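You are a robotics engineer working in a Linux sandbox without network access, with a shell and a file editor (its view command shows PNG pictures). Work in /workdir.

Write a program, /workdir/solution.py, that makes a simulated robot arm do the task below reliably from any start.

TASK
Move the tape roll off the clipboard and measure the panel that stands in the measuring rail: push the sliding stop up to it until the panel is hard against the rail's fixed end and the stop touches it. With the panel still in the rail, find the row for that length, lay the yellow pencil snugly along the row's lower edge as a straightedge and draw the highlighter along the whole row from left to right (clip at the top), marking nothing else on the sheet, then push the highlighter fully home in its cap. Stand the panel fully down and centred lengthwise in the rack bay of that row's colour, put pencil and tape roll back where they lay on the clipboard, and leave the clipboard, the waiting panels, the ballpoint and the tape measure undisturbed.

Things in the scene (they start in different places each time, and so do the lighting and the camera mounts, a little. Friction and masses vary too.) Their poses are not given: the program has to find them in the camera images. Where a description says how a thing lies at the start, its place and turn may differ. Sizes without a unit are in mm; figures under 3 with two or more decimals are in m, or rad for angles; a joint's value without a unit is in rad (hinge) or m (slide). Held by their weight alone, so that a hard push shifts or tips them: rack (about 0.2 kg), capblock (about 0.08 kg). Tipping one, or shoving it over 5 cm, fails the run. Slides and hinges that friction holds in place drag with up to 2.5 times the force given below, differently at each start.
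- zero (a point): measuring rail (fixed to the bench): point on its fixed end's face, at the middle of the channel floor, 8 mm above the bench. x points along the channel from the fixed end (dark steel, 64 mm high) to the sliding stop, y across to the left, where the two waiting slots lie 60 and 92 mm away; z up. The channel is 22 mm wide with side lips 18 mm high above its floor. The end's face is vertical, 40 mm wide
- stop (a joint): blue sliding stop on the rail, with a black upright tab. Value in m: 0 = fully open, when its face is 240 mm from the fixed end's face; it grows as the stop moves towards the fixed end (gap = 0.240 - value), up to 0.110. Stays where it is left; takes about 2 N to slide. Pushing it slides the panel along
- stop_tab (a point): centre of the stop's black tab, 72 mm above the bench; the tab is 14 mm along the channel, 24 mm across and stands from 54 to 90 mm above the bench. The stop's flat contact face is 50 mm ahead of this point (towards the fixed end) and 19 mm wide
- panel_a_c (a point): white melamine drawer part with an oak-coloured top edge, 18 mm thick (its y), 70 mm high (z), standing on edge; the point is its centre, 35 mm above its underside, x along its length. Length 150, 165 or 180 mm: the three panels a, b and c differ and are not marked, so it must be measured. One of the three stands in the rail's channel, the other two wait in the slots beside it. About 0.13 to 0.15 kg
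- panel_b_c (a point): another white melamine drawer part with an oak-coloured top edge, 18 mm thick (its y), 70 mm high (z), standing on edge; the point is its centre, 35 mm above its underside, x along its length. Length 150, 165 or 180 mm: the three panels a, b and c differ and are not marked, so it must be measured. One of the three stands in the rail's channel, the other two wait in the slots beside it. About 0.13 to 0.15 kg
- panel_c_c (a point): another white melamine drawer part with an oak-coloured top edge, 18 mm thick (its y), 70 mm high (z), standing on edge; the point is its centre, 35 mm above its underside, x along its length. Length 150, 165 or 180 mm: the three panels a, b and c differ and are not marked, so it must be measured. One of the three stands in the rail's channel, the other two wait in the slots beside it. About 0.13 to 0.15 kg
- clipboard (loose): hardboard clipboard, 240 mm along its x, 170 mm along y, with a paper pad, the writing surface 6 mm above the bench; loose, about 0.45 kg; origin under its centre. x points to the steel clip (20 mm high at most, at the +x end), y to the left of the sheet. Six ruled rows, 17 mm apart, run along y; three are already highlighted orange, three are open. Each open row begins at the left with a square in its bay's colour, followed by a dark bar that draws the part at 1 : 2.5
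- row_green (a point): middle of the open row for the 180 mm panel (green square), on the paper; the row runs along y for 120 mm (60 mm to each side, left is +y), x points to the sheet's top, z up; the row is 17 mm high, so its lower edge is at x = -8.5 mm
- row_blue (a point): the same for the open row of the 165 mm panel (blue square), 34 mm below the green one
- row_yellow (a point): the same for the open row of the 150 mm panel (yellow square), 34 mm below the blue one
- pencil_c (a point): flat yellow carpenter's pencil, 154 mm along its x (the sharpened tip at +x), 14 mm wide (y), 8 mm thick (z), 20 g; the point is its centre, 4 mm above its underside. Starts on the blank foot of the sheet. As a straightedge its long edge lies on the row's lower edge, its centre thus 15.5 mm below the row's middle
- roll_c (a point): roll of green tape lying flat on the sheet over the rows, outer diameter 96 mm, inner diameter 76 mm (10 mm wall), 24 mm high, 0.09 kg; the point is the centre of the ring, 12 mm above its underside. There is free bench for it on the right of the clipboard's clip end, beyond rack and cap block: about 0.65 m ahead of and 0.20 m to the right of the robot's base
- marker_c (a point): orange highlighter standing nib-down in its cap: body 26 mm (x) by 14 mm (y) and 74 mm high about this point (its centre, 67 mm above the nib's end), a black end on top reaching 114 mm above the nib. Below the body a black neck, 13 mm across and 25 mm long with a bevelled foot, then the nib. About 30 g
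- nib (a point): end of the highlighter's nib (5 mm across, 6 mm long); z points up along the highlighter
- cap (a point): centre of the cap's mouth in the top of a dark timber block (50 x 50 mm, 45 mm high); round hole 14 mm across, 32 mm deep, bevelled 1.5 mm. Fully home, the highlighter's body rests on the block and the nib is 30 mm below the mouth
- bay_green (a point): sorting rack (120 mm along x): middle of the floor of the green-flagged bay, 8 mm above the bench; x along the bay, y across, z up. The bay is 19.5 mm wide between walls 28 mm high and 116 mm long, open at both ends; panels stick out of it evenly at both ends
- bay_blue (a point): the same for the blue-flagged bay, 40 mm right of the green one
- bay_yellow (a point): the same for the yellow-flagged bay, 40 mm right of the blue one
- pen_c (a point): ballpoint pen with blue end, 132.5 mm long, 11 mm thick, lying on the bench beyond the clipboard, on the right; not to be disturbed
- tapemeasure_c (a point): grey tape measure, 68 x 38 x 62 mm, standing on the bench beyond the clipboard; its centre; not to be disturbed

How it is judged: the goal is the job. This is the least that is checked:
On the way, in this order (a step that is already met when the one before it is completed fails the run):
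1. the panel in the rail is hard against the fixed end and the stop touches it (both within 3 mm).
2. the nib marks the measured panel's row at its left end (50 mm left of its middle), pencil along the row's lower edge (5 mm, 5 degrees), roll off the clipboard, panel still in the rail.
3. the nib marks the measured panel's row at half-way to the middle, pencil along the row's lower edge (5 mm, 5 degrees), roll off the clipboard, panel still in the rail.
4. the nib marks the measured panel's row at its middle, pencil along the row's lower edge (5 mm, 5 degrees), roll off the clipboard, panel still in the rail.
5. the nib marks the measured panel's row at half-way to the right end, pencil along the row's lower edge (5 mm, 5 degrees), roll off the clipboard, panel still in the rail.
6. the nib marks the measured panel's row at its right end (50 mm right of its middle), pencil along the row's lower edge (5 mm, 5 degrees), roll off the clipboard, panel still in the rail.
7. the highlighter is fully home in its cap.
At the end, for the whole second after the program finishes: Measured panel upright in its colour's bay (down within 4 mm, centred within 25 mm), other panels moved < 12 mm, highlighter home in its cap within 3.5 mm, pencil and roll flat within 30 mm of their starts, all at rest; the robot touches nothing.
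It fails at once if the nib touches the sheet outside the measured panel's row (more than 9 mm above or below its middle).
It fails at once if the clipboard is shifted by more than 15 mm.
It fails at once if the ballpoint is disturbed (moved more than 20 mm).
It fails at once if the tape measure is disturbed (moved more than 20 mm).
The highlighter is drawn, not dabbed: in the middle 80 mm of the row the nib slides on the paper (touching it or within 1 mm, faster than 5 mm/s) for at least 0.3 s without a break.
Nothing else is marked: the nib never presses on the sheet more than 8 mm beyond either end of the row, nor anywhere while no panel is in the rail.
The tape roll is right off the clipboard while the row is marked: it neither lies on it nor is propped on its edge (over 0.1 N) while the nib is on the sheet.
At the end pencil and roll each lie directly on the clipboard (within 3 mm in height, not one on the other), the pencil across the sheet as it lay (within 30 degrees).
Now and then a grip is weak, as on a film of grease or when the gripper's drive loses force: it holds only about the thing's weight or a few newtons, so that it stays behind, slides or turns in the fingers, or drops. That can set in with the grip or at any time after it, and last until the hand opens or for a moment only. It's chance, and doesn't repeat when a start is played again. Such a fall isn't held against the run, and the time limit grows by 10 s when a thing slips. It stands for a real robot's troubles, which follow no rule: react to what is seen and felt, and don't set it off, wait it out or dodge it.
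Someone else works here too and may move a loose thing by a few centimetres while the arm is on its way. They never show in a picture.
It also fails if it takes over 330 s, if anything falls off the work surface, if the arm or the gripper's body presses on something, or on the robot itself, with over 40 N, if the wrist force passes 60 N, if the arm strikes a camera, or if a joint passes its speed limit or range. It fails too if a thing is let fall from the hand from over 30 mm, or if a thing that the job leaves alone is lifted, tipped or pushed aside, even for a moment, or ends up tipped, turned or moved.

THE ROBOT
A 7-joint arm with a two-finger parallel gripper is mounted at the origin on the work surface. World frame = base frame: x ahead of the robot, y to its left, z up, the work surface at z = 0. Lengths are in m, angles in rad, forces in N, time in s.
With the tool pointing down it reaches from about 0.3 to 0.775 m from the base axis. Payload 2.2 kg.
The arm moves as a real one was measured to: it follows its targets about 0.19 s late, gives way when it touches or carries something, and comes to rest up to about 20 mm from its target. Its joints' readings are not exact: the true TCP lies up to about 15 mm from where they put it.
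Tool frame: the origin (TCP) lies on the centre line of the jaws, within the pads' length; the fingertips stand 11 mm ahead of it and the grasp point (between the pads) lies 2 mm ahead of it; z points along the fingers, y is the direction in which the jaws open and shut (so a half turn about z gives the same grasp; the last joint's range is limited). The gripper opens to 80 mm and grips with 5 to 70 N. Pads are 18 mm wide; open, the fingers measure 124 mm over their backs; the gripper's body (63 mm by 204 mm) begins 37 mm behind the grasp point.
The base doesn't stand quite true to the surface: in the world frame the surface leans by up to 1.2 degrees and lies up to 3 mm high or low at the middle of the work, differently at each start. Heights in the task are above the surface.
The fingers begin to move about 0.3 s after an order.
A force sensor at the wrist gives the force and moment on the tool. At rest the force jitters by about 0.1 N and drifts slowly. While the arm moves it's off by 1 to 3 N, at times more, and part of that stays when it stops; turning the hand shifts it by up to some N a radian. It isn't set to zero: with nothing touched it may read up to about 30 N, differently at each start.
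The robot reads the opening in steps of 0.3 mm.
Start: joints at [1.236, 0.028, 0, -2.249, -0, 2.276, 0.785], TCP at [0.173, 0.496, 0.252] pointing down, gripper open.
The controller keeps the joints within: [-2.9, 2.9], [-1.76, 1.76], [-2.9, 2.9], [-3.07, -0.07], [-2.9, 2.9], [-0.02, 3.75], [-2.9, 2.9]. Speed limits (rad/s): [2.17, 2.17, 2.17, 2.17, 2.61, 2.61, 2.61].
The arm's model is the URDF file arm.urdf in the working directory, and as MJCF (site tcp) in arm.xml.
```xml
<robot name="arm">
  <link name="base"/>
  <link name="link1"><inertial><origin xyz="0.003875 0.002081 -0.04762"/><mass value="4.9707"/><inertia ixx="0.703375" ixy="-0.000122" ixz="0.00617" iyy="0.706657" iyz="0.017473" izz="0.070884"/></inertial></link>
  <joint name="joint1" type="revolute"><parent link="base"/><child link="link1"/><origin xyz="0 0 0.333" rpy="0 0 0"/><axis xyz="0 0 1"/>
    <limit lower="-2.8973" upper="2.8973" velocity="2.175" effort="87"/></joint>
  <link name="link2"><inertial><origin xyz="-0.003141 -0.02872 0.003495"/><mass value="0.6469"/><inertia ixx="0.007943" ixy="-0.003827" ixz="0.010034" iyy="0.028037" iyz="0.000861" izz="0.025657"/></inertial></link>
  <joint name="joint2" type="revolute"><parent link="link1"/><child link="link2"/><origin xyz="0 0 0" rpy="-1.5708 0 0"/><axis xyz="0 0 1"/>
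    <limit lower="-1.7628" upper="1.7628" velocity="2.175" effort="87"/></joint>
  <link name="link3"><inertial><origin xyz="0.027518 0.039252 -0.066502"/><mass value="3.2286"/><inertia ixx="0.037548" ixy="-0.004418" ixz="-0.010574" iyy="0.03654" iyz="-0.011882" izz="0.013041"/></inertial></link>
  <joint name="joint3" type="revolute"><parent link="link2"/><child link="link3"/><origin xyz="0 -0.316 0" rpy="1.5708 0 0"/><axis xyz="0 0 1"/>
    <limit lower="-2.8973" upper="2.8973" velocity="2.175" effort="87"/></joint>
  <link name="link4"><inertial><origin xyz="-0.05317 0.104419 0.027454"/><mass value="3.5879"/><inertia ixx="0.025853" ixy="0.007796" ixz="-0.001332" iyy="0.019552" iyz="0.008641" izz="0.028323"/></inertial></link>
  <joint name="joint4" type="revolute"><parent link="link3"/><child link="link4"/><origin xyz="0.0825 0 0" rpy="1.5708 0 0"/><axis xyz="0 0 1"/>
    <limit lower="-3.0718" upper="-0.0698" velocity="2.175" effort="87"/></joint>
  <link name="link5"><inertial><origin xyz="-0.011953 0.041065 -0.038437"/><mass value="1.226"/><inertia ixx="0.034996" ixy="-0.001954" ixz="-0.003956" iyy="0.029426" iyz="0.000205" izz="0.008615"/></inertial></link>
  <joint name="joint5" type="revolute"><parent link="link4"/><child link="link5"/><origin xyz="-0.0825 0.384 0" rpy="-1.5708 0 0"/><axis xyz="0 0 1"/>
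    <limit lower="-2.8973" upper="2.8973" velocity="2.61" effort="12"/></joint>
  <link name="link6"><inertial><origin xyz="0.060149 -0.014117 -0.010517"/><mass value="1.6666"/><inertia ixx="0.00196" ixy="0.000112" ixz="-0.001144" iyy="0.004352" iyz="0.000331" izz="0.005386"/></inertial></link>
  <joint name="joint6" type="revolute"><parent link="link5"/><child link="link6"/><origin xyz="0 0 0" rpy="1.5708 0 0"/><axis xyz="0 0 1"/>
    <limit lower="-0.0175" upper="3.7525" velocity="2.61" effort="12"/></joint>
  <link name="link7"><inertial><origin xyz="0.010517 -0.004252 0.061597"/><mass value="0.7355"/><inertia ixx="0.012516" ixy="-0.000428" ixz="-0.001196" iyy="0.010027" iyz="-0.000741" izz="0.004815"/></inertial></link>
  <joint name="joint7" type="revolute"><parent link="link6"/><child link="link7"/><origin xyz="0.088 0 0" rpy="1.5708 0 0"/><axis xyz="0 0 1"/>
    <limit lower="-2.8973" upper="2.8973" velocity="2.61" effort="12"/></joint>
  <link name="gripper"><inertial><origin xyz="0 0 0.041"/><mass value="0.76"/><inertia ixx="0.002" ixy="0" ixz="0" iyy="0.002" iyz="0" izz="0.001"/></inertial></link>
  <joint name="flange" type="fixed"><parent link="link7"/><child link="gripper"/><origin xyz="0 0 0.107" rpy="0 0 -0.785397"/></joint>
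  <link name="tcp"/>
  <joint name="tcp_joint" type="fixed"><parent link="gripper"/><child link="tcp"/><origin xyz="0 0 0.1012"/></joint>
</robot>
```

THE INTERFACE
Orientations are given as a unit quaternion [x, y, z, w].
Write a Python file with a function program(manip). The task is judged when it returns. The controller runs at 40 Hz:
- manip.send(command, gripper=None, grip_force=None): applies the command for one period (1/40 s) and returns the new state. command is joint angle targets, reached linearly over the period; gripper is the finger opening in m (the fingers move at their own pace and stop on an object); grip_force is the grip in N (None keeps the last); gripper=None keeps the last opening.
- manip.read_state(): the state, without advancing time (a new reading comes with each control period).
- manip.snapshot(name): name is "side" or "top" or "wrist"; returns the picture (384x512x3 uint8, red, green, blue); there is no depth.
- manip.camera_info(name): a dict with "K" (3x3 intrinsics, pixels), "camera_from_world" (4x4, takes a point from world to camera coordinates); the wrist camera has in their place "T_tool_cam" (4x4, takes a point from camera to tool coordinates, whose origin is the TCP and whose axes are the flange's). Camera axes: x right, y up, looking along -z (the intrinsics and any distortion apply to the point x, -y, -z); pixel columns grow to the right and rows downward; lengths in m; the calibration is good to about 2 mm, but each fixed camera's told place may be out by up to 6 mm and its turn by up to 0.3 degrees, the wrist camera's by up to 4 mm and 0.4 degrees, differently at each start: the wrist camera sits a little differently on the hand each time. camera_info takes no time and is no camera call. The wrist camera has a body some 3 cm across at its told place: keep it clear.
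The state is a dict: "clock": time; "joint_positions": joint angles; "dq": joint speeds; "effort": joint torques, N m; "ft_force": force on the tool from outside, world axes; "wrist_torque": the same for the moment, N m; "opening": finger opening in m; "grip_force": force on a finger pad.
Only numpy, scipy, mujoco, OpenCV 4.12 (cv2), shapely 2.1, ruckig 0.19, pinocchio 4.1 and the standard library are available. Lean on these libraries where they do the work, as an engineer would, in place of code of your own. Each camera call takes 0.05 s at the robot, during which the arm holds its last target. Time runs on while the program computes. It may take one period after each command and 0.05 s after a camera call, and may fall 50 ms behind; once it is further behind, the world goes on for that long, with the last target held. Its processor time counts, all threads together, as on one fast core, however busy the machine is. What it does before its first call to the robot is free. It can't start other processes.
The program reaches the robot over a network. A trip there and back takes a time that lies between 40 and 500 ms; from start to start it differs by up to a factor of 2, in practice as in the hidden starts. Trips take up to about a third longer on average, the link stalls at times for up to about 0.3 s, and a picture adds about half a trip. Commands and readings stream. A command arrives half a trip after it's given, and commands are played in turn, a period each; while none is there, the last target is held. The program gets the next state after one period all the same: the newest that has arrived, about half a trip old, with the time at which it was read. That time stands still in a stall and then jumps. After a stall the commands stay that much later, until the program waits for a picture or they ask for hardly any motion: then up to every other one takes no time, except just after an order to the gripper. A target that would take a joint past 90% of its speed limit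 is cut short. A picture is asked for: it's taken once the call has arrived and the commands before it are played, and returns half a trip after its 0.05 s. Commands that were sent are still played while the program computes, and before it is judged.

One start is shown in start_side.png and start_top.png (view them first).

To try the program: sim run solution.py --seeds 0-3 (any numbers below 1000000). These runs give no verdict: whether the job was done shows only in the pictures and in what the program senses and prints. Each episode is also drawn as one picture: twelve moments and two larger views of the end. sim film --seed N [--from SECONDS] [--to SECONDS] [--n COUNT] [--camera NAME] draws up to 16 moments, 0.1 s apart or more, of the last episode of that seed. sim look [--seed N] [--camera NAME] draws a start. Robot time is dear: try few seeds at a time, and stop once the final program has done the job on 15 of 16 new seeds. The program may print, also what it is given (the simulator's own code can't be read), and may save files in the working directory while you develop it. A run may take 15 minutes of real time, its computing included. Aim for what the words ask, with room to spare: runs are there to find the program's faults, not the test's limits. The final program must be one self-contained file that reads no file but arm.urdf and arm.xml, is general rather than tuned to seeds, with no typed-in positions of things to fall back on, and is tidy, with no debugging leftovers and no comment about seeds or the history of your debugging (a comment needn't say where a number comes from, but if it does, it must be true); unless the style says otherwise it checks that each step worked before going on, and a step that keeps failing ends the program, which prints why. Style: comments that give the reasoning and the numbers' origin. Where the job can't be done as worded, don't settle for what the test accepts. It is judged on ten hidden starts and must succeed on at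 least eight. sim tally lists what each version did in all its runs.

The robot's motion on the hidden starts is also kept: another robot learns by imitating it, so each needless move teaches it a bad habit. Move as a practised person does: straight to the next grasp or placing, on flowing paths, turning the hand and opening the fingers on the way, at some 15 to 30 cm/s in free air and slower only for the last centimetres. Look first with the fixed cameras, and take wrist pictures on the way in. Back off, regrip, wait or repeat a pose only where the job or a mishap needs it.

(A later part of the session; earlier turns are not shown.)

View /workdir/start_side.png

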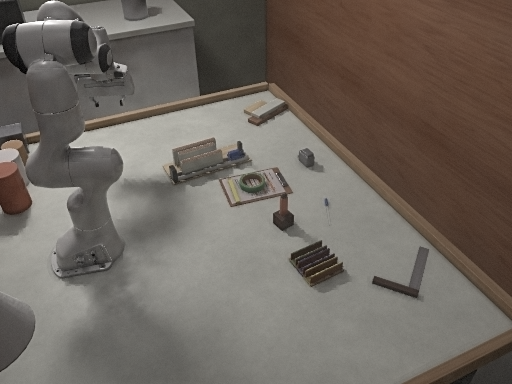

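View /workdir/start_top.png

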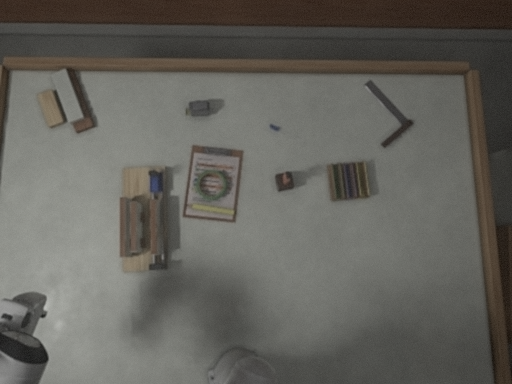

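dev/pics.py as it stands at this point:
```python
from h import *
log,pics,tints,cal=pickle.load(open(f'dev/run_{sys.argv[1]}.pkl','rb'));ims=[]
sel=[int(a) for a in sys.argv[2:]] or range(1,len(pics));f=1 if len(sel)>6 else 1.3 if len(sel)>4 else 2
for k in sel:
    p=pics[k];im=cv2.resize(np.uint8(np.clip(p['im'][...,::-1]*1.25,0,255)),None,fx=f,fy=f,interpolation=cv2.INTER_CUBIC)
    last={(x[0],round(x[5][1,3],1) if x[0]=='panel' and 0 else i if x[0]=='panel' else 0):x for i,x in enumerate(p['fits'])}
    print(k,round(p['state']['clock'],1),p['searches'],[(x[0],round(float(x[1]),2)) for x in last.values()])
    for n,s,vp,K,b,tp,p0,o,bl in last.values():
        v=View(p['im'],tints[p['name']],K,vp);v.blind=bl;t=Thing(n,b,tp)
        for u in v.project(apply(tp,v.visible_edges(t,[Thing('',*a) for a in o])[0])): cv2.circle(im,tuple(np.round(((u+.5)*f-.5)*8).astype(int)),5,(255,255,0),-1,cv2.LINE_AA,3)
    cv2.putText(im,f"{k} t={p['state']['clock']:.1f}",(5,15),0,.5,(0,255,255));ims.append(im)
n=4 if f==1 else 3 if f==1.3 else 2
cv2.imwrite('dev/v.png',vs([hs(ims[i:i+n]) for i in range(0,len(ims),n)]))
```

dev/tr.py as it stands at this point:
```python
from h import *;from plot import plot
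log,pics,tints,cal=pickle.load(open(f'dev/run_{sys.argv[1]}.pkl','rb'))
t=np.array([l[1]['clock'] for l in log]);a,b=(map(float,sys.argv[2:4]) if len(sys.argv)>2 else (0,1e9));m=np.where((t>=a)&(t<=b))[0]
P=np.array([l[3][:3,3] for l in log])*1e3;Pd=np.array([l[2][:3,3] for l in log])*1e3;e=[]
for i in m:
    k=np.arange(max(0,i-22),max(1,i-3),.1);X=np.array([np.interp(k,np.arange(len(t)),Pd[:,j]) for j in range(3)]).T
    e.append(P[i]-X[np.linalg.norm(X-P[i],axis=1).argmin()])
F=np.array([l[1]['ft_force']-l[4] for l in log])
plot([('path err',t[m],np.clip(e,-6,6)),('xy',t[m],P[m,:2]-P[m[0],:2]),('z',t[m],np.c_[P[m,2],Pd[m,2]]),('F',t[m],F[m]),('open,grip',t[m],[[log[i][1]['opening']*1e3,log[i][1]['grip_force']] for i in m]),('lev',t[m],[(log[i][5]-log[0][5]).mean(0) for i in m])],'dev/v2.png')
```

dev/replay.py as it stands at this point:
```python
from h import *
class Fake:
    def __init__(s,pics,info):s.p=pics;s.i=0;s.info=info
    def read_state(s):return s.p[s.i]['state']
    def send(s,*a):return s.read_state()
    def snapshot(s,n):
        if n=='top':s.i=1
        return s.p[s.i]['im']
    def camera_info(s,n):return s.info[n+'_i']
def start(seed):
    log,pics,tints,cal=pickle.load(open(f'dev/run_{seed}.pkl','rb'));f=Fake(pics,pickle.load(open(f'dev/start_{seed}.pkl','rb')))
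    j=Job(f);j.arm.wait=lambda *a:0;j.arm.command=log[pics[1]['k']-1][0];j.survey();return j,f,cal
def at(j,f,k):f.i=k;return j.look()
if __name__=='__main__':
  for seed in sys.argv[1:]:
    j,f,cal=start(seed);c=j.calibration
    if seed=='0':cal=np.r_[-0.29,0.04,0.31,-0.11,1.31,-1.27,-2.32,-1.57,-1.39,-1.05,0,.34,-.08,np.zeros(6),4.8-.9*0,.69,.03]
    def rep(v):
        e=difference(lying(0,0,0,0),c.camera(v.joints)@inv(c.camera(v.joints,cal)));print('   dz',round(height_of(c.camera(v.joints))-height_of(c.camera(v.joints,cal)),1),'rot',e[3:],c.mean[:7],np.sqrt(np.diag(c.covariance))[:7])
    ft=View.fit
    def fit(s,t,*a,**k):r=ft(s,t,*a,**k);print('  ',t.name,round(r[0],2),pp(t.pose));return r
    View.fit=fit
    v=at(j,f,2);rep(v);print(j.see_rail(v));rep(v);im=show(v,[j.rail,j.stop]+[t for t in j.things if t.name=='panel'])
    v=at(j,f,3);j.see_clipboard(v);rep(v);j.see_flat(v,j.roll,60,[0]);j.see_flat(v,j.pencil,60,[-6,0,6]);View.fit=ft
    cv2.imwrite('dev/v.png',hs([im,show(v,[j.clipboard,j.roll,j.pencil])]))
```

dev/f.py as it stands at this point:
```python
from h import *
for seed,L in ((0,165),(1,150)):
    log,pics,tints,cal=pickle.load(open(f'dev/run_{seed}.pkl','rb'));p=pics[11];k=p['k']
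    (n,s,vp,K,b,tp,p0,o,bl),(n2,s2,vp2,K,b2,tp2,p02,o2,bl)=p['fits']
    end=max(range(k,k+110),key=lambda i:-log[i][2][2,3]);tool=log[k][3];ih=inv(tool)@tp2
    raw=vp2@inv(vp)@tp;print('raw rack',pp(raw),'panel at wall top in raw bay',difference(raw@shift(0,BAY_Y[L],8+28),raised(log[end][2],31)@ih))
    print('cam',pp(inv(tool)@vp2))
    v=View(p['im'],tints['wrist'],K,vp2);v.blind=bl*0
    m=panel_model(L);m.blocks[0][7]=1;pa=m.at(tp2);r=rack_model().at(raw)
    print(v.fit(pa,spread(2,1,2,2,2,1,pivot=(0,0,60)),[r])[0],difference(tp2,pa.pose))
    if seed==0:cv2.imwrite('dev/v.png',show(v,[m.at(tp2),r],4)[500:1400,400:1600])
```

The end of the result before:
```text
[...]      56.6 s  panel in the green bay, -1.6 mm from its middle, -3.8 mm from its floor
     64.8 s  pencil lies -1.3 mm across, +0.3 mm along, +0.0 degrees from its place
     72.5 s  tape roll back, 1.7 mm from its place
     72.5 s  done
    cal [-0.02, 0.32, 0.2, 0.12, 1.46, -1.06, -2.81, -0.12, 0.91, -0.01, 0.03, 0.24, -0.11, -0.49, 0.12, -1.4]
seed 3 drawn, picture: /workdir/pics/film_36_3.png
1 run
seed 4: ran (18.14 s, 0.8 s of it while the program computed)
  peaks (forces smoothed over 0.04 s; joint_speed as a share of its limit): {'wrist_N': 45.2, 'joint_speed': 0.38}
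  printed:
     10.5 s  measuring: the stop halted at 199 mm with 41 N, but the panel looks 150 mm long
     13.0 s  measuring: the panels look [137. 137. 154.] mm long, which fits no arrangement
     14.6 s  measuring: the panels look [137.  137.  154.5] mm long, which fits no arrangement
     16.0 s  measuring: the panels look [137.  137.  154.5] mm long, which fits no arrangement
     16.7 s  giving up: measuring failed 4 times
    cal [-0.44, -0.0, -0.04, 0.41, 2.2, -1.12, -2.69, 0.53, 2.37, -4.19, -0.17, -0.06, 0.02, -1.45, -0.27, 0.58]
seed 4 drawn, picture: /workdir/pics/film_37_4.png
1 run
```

```bash
cd /workdir; python3 dev/pics.py 1 2 3; cp dev/v.png dev/a1.png; python3 dev/pics.py 4 2 3; python3 -c "
import cv2,numpy as np
cv2.imwrite('dev/v.png',np.vstack([cv2.imread('dev/a1.png'),cv2.imread('dev/v.png')]))"; python3 dev/tr.py 4; sim film --seed 4 --from 3.5 --to 10 --n 8 --camera wrist
```

View /workdir/dev/v.png

View /workdir/dev/v2.png

```text
2 3.1 [('rail', 0.81), ('stop', 0.84)] [('panel', 0.98), ('panel', 0.89), ('panel', 1.0), ('rail', 0.58), ('stop', 0.62)]
3 11.2 [('rail', 0.62), ('stop', 0.83)] [('panel', 1.0), ('panel', 0.91), ('panel', 0.98), ('rail', 0.42), ('stop', 0.64)]
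2 3.9 [('rail', 0.83), ('stop', 0.85)] [('panel', 0.94), ('panel', 0.96), ('panel', 0.91), ('rail', 0.61), ('stop', 0.71)]
3 13.0 [('rail', 0.75)] []
picture: /workdir/pics/part_1_4.png
```

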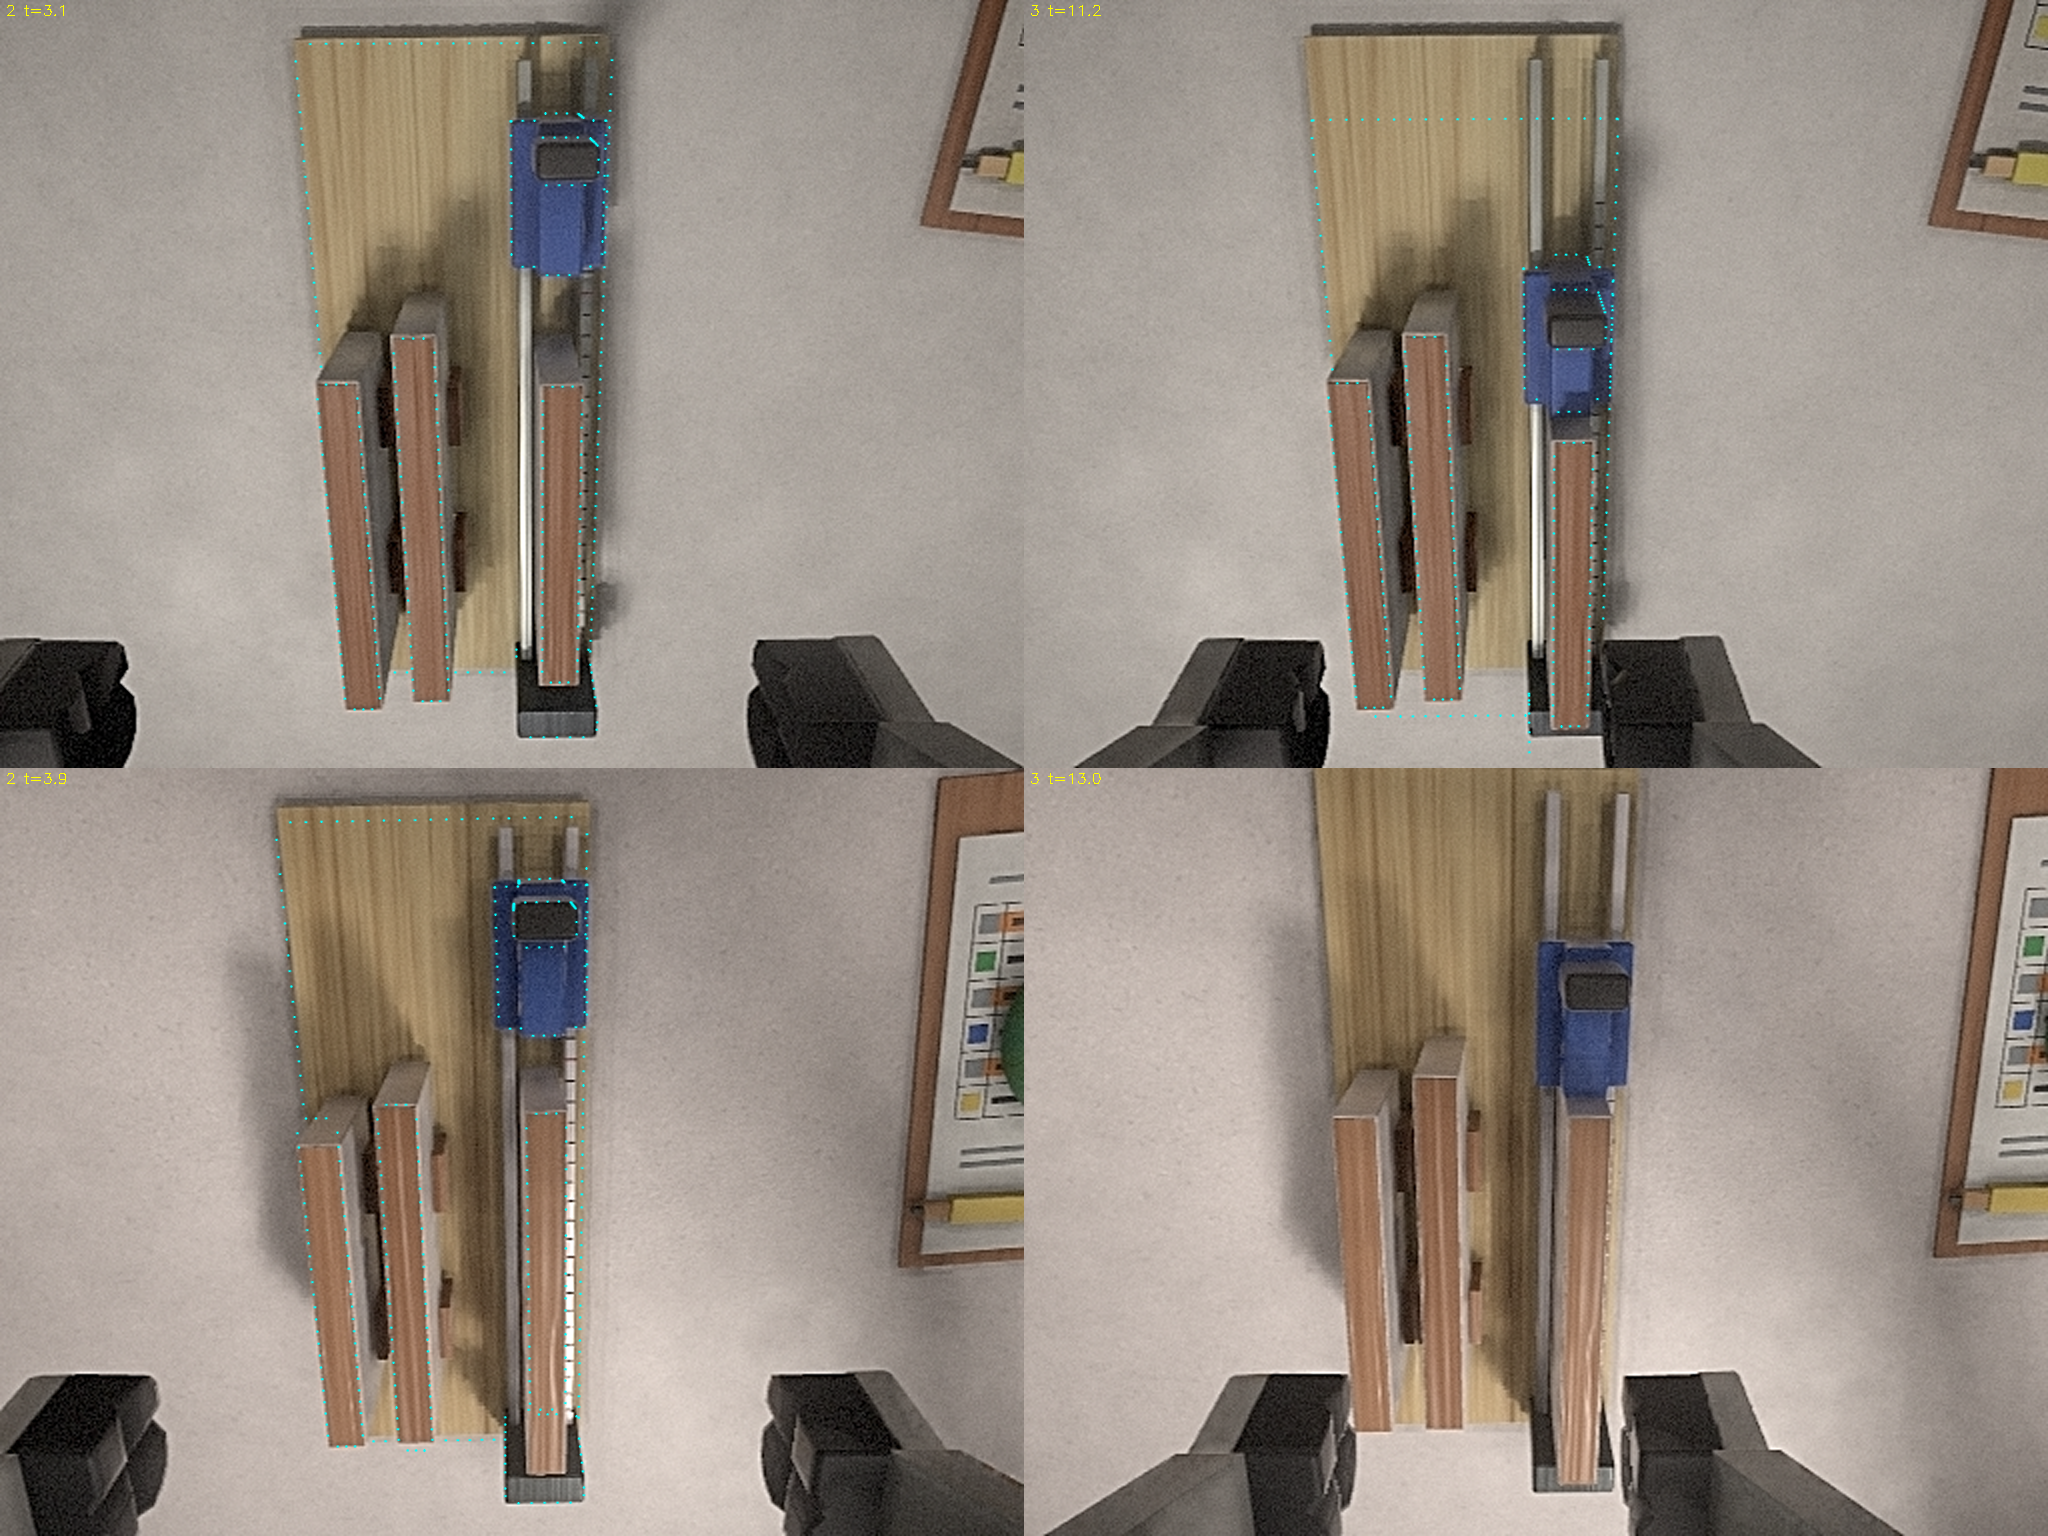

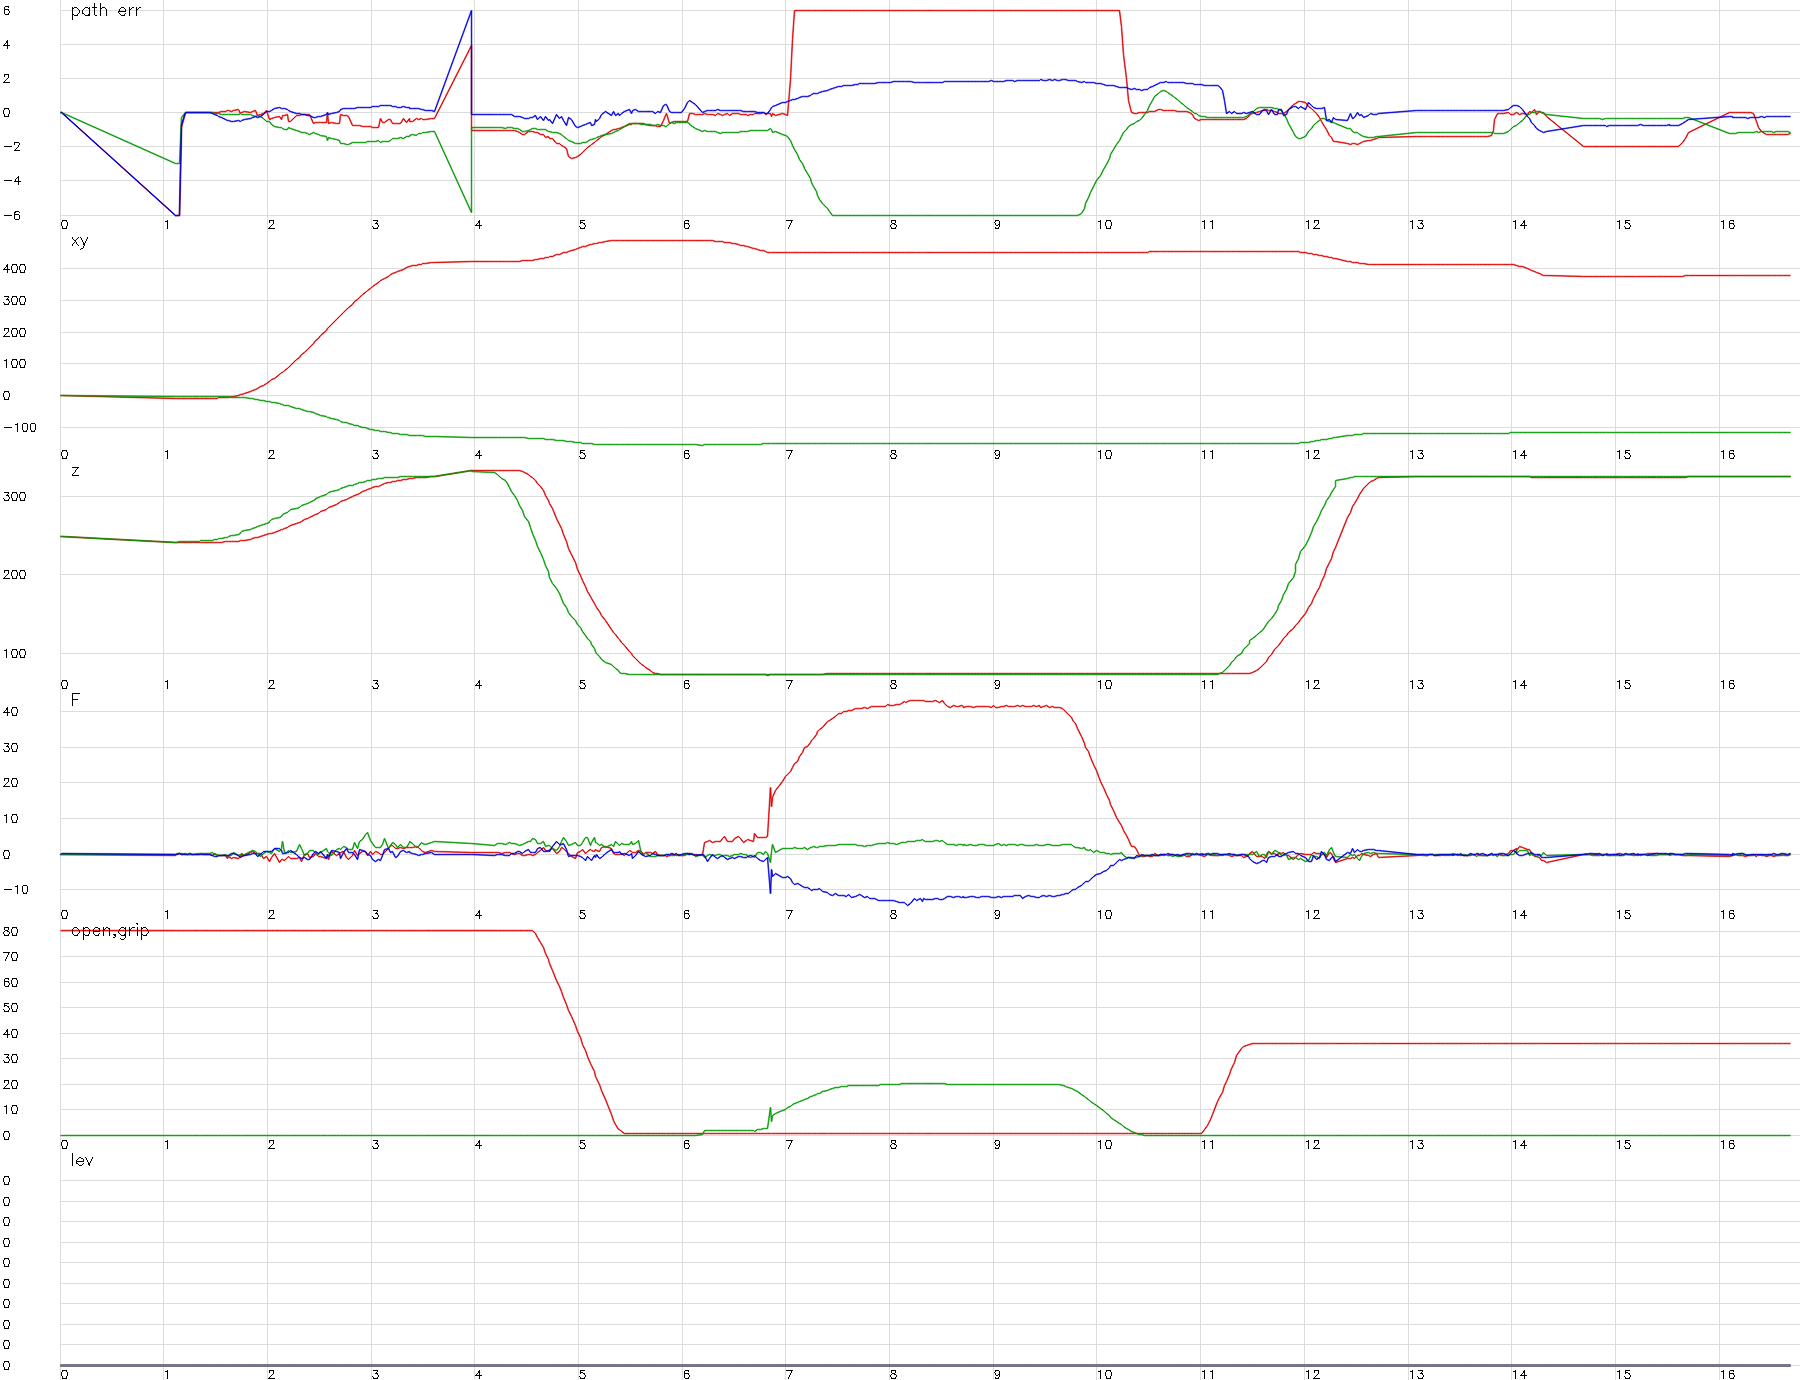

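```bash
cd /workdir; cat > dev/f.py <<'E'
from replay import *
ims=[]
for seed,L in ((0,165),(2,180),(3,180)):
    j,f,cal=start(seed);c=j.calibration;c.mean[:22]=cal[:22];c.publish();log=pickle.load(open(f'dev/run_{seed}.pkl','rb'))[0]
    v=at(j,f,2);fit=[x for x in f.p[2]['fits'] if x[0]=='rail'][0];T=v.pose@inv(fit[2])@fit[5];r=rail_model().at(lying(*T[:2,3]/MM,0,yaw_of(T)))
    o=[Thing('',b,v.pose@inv(fit[2])@p) for b,p in fit[7]]
    s=v.fit(r,spread(5,5,0,0,0,2),o)[0];r0=r.pose;s2=v.fit(r,spread(5,5,9,2,2,2),o)[0];print(s,s2,difference(r0,r.pose));r.pose=r0
    l=max(log[:450],key=lambda l:(l[1]['ft_force']-l[4])[0]*(np.abs(l[1]['dq']).max()<.01));print('felt',offset(r0,j.arm.tool_pose(l[1]['joint_positions']))-[L,0,0],difference(r0@DOWN,j.arm.tool_pose(l[1]['joint_positions']))[3:])
    ims+=[rect(v,r0,(-50,330),(-40,130),8,3.8)]
cv2.imwrite('dev/v.png',hs(ims))
E
python3 dev/f.py
```

View /workdir/dev/v.png

```text
0.5762941924370152 0.666407603497393 [ 1.84 -0.72  3.41 -1.35 -0.21  0.11]
felt [69.4   8.38 71.07] [ 0.74  1.98 -0.49]
0.587277168398329 0.7484425032250537 [ 0.29 -0.55  3.85 -0.75 -0.4  -0.09]
felt [66.95  6.85 71.19] [ 0.51  2.37 -0.58]
0.7774139587599783 0.854864177465238 [ 0.43 -0.74  3.63 -1.06 -0.1   0.12]
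felt [68.34  7.39 74.46] [ 0.59  2.75 -0.58]
```

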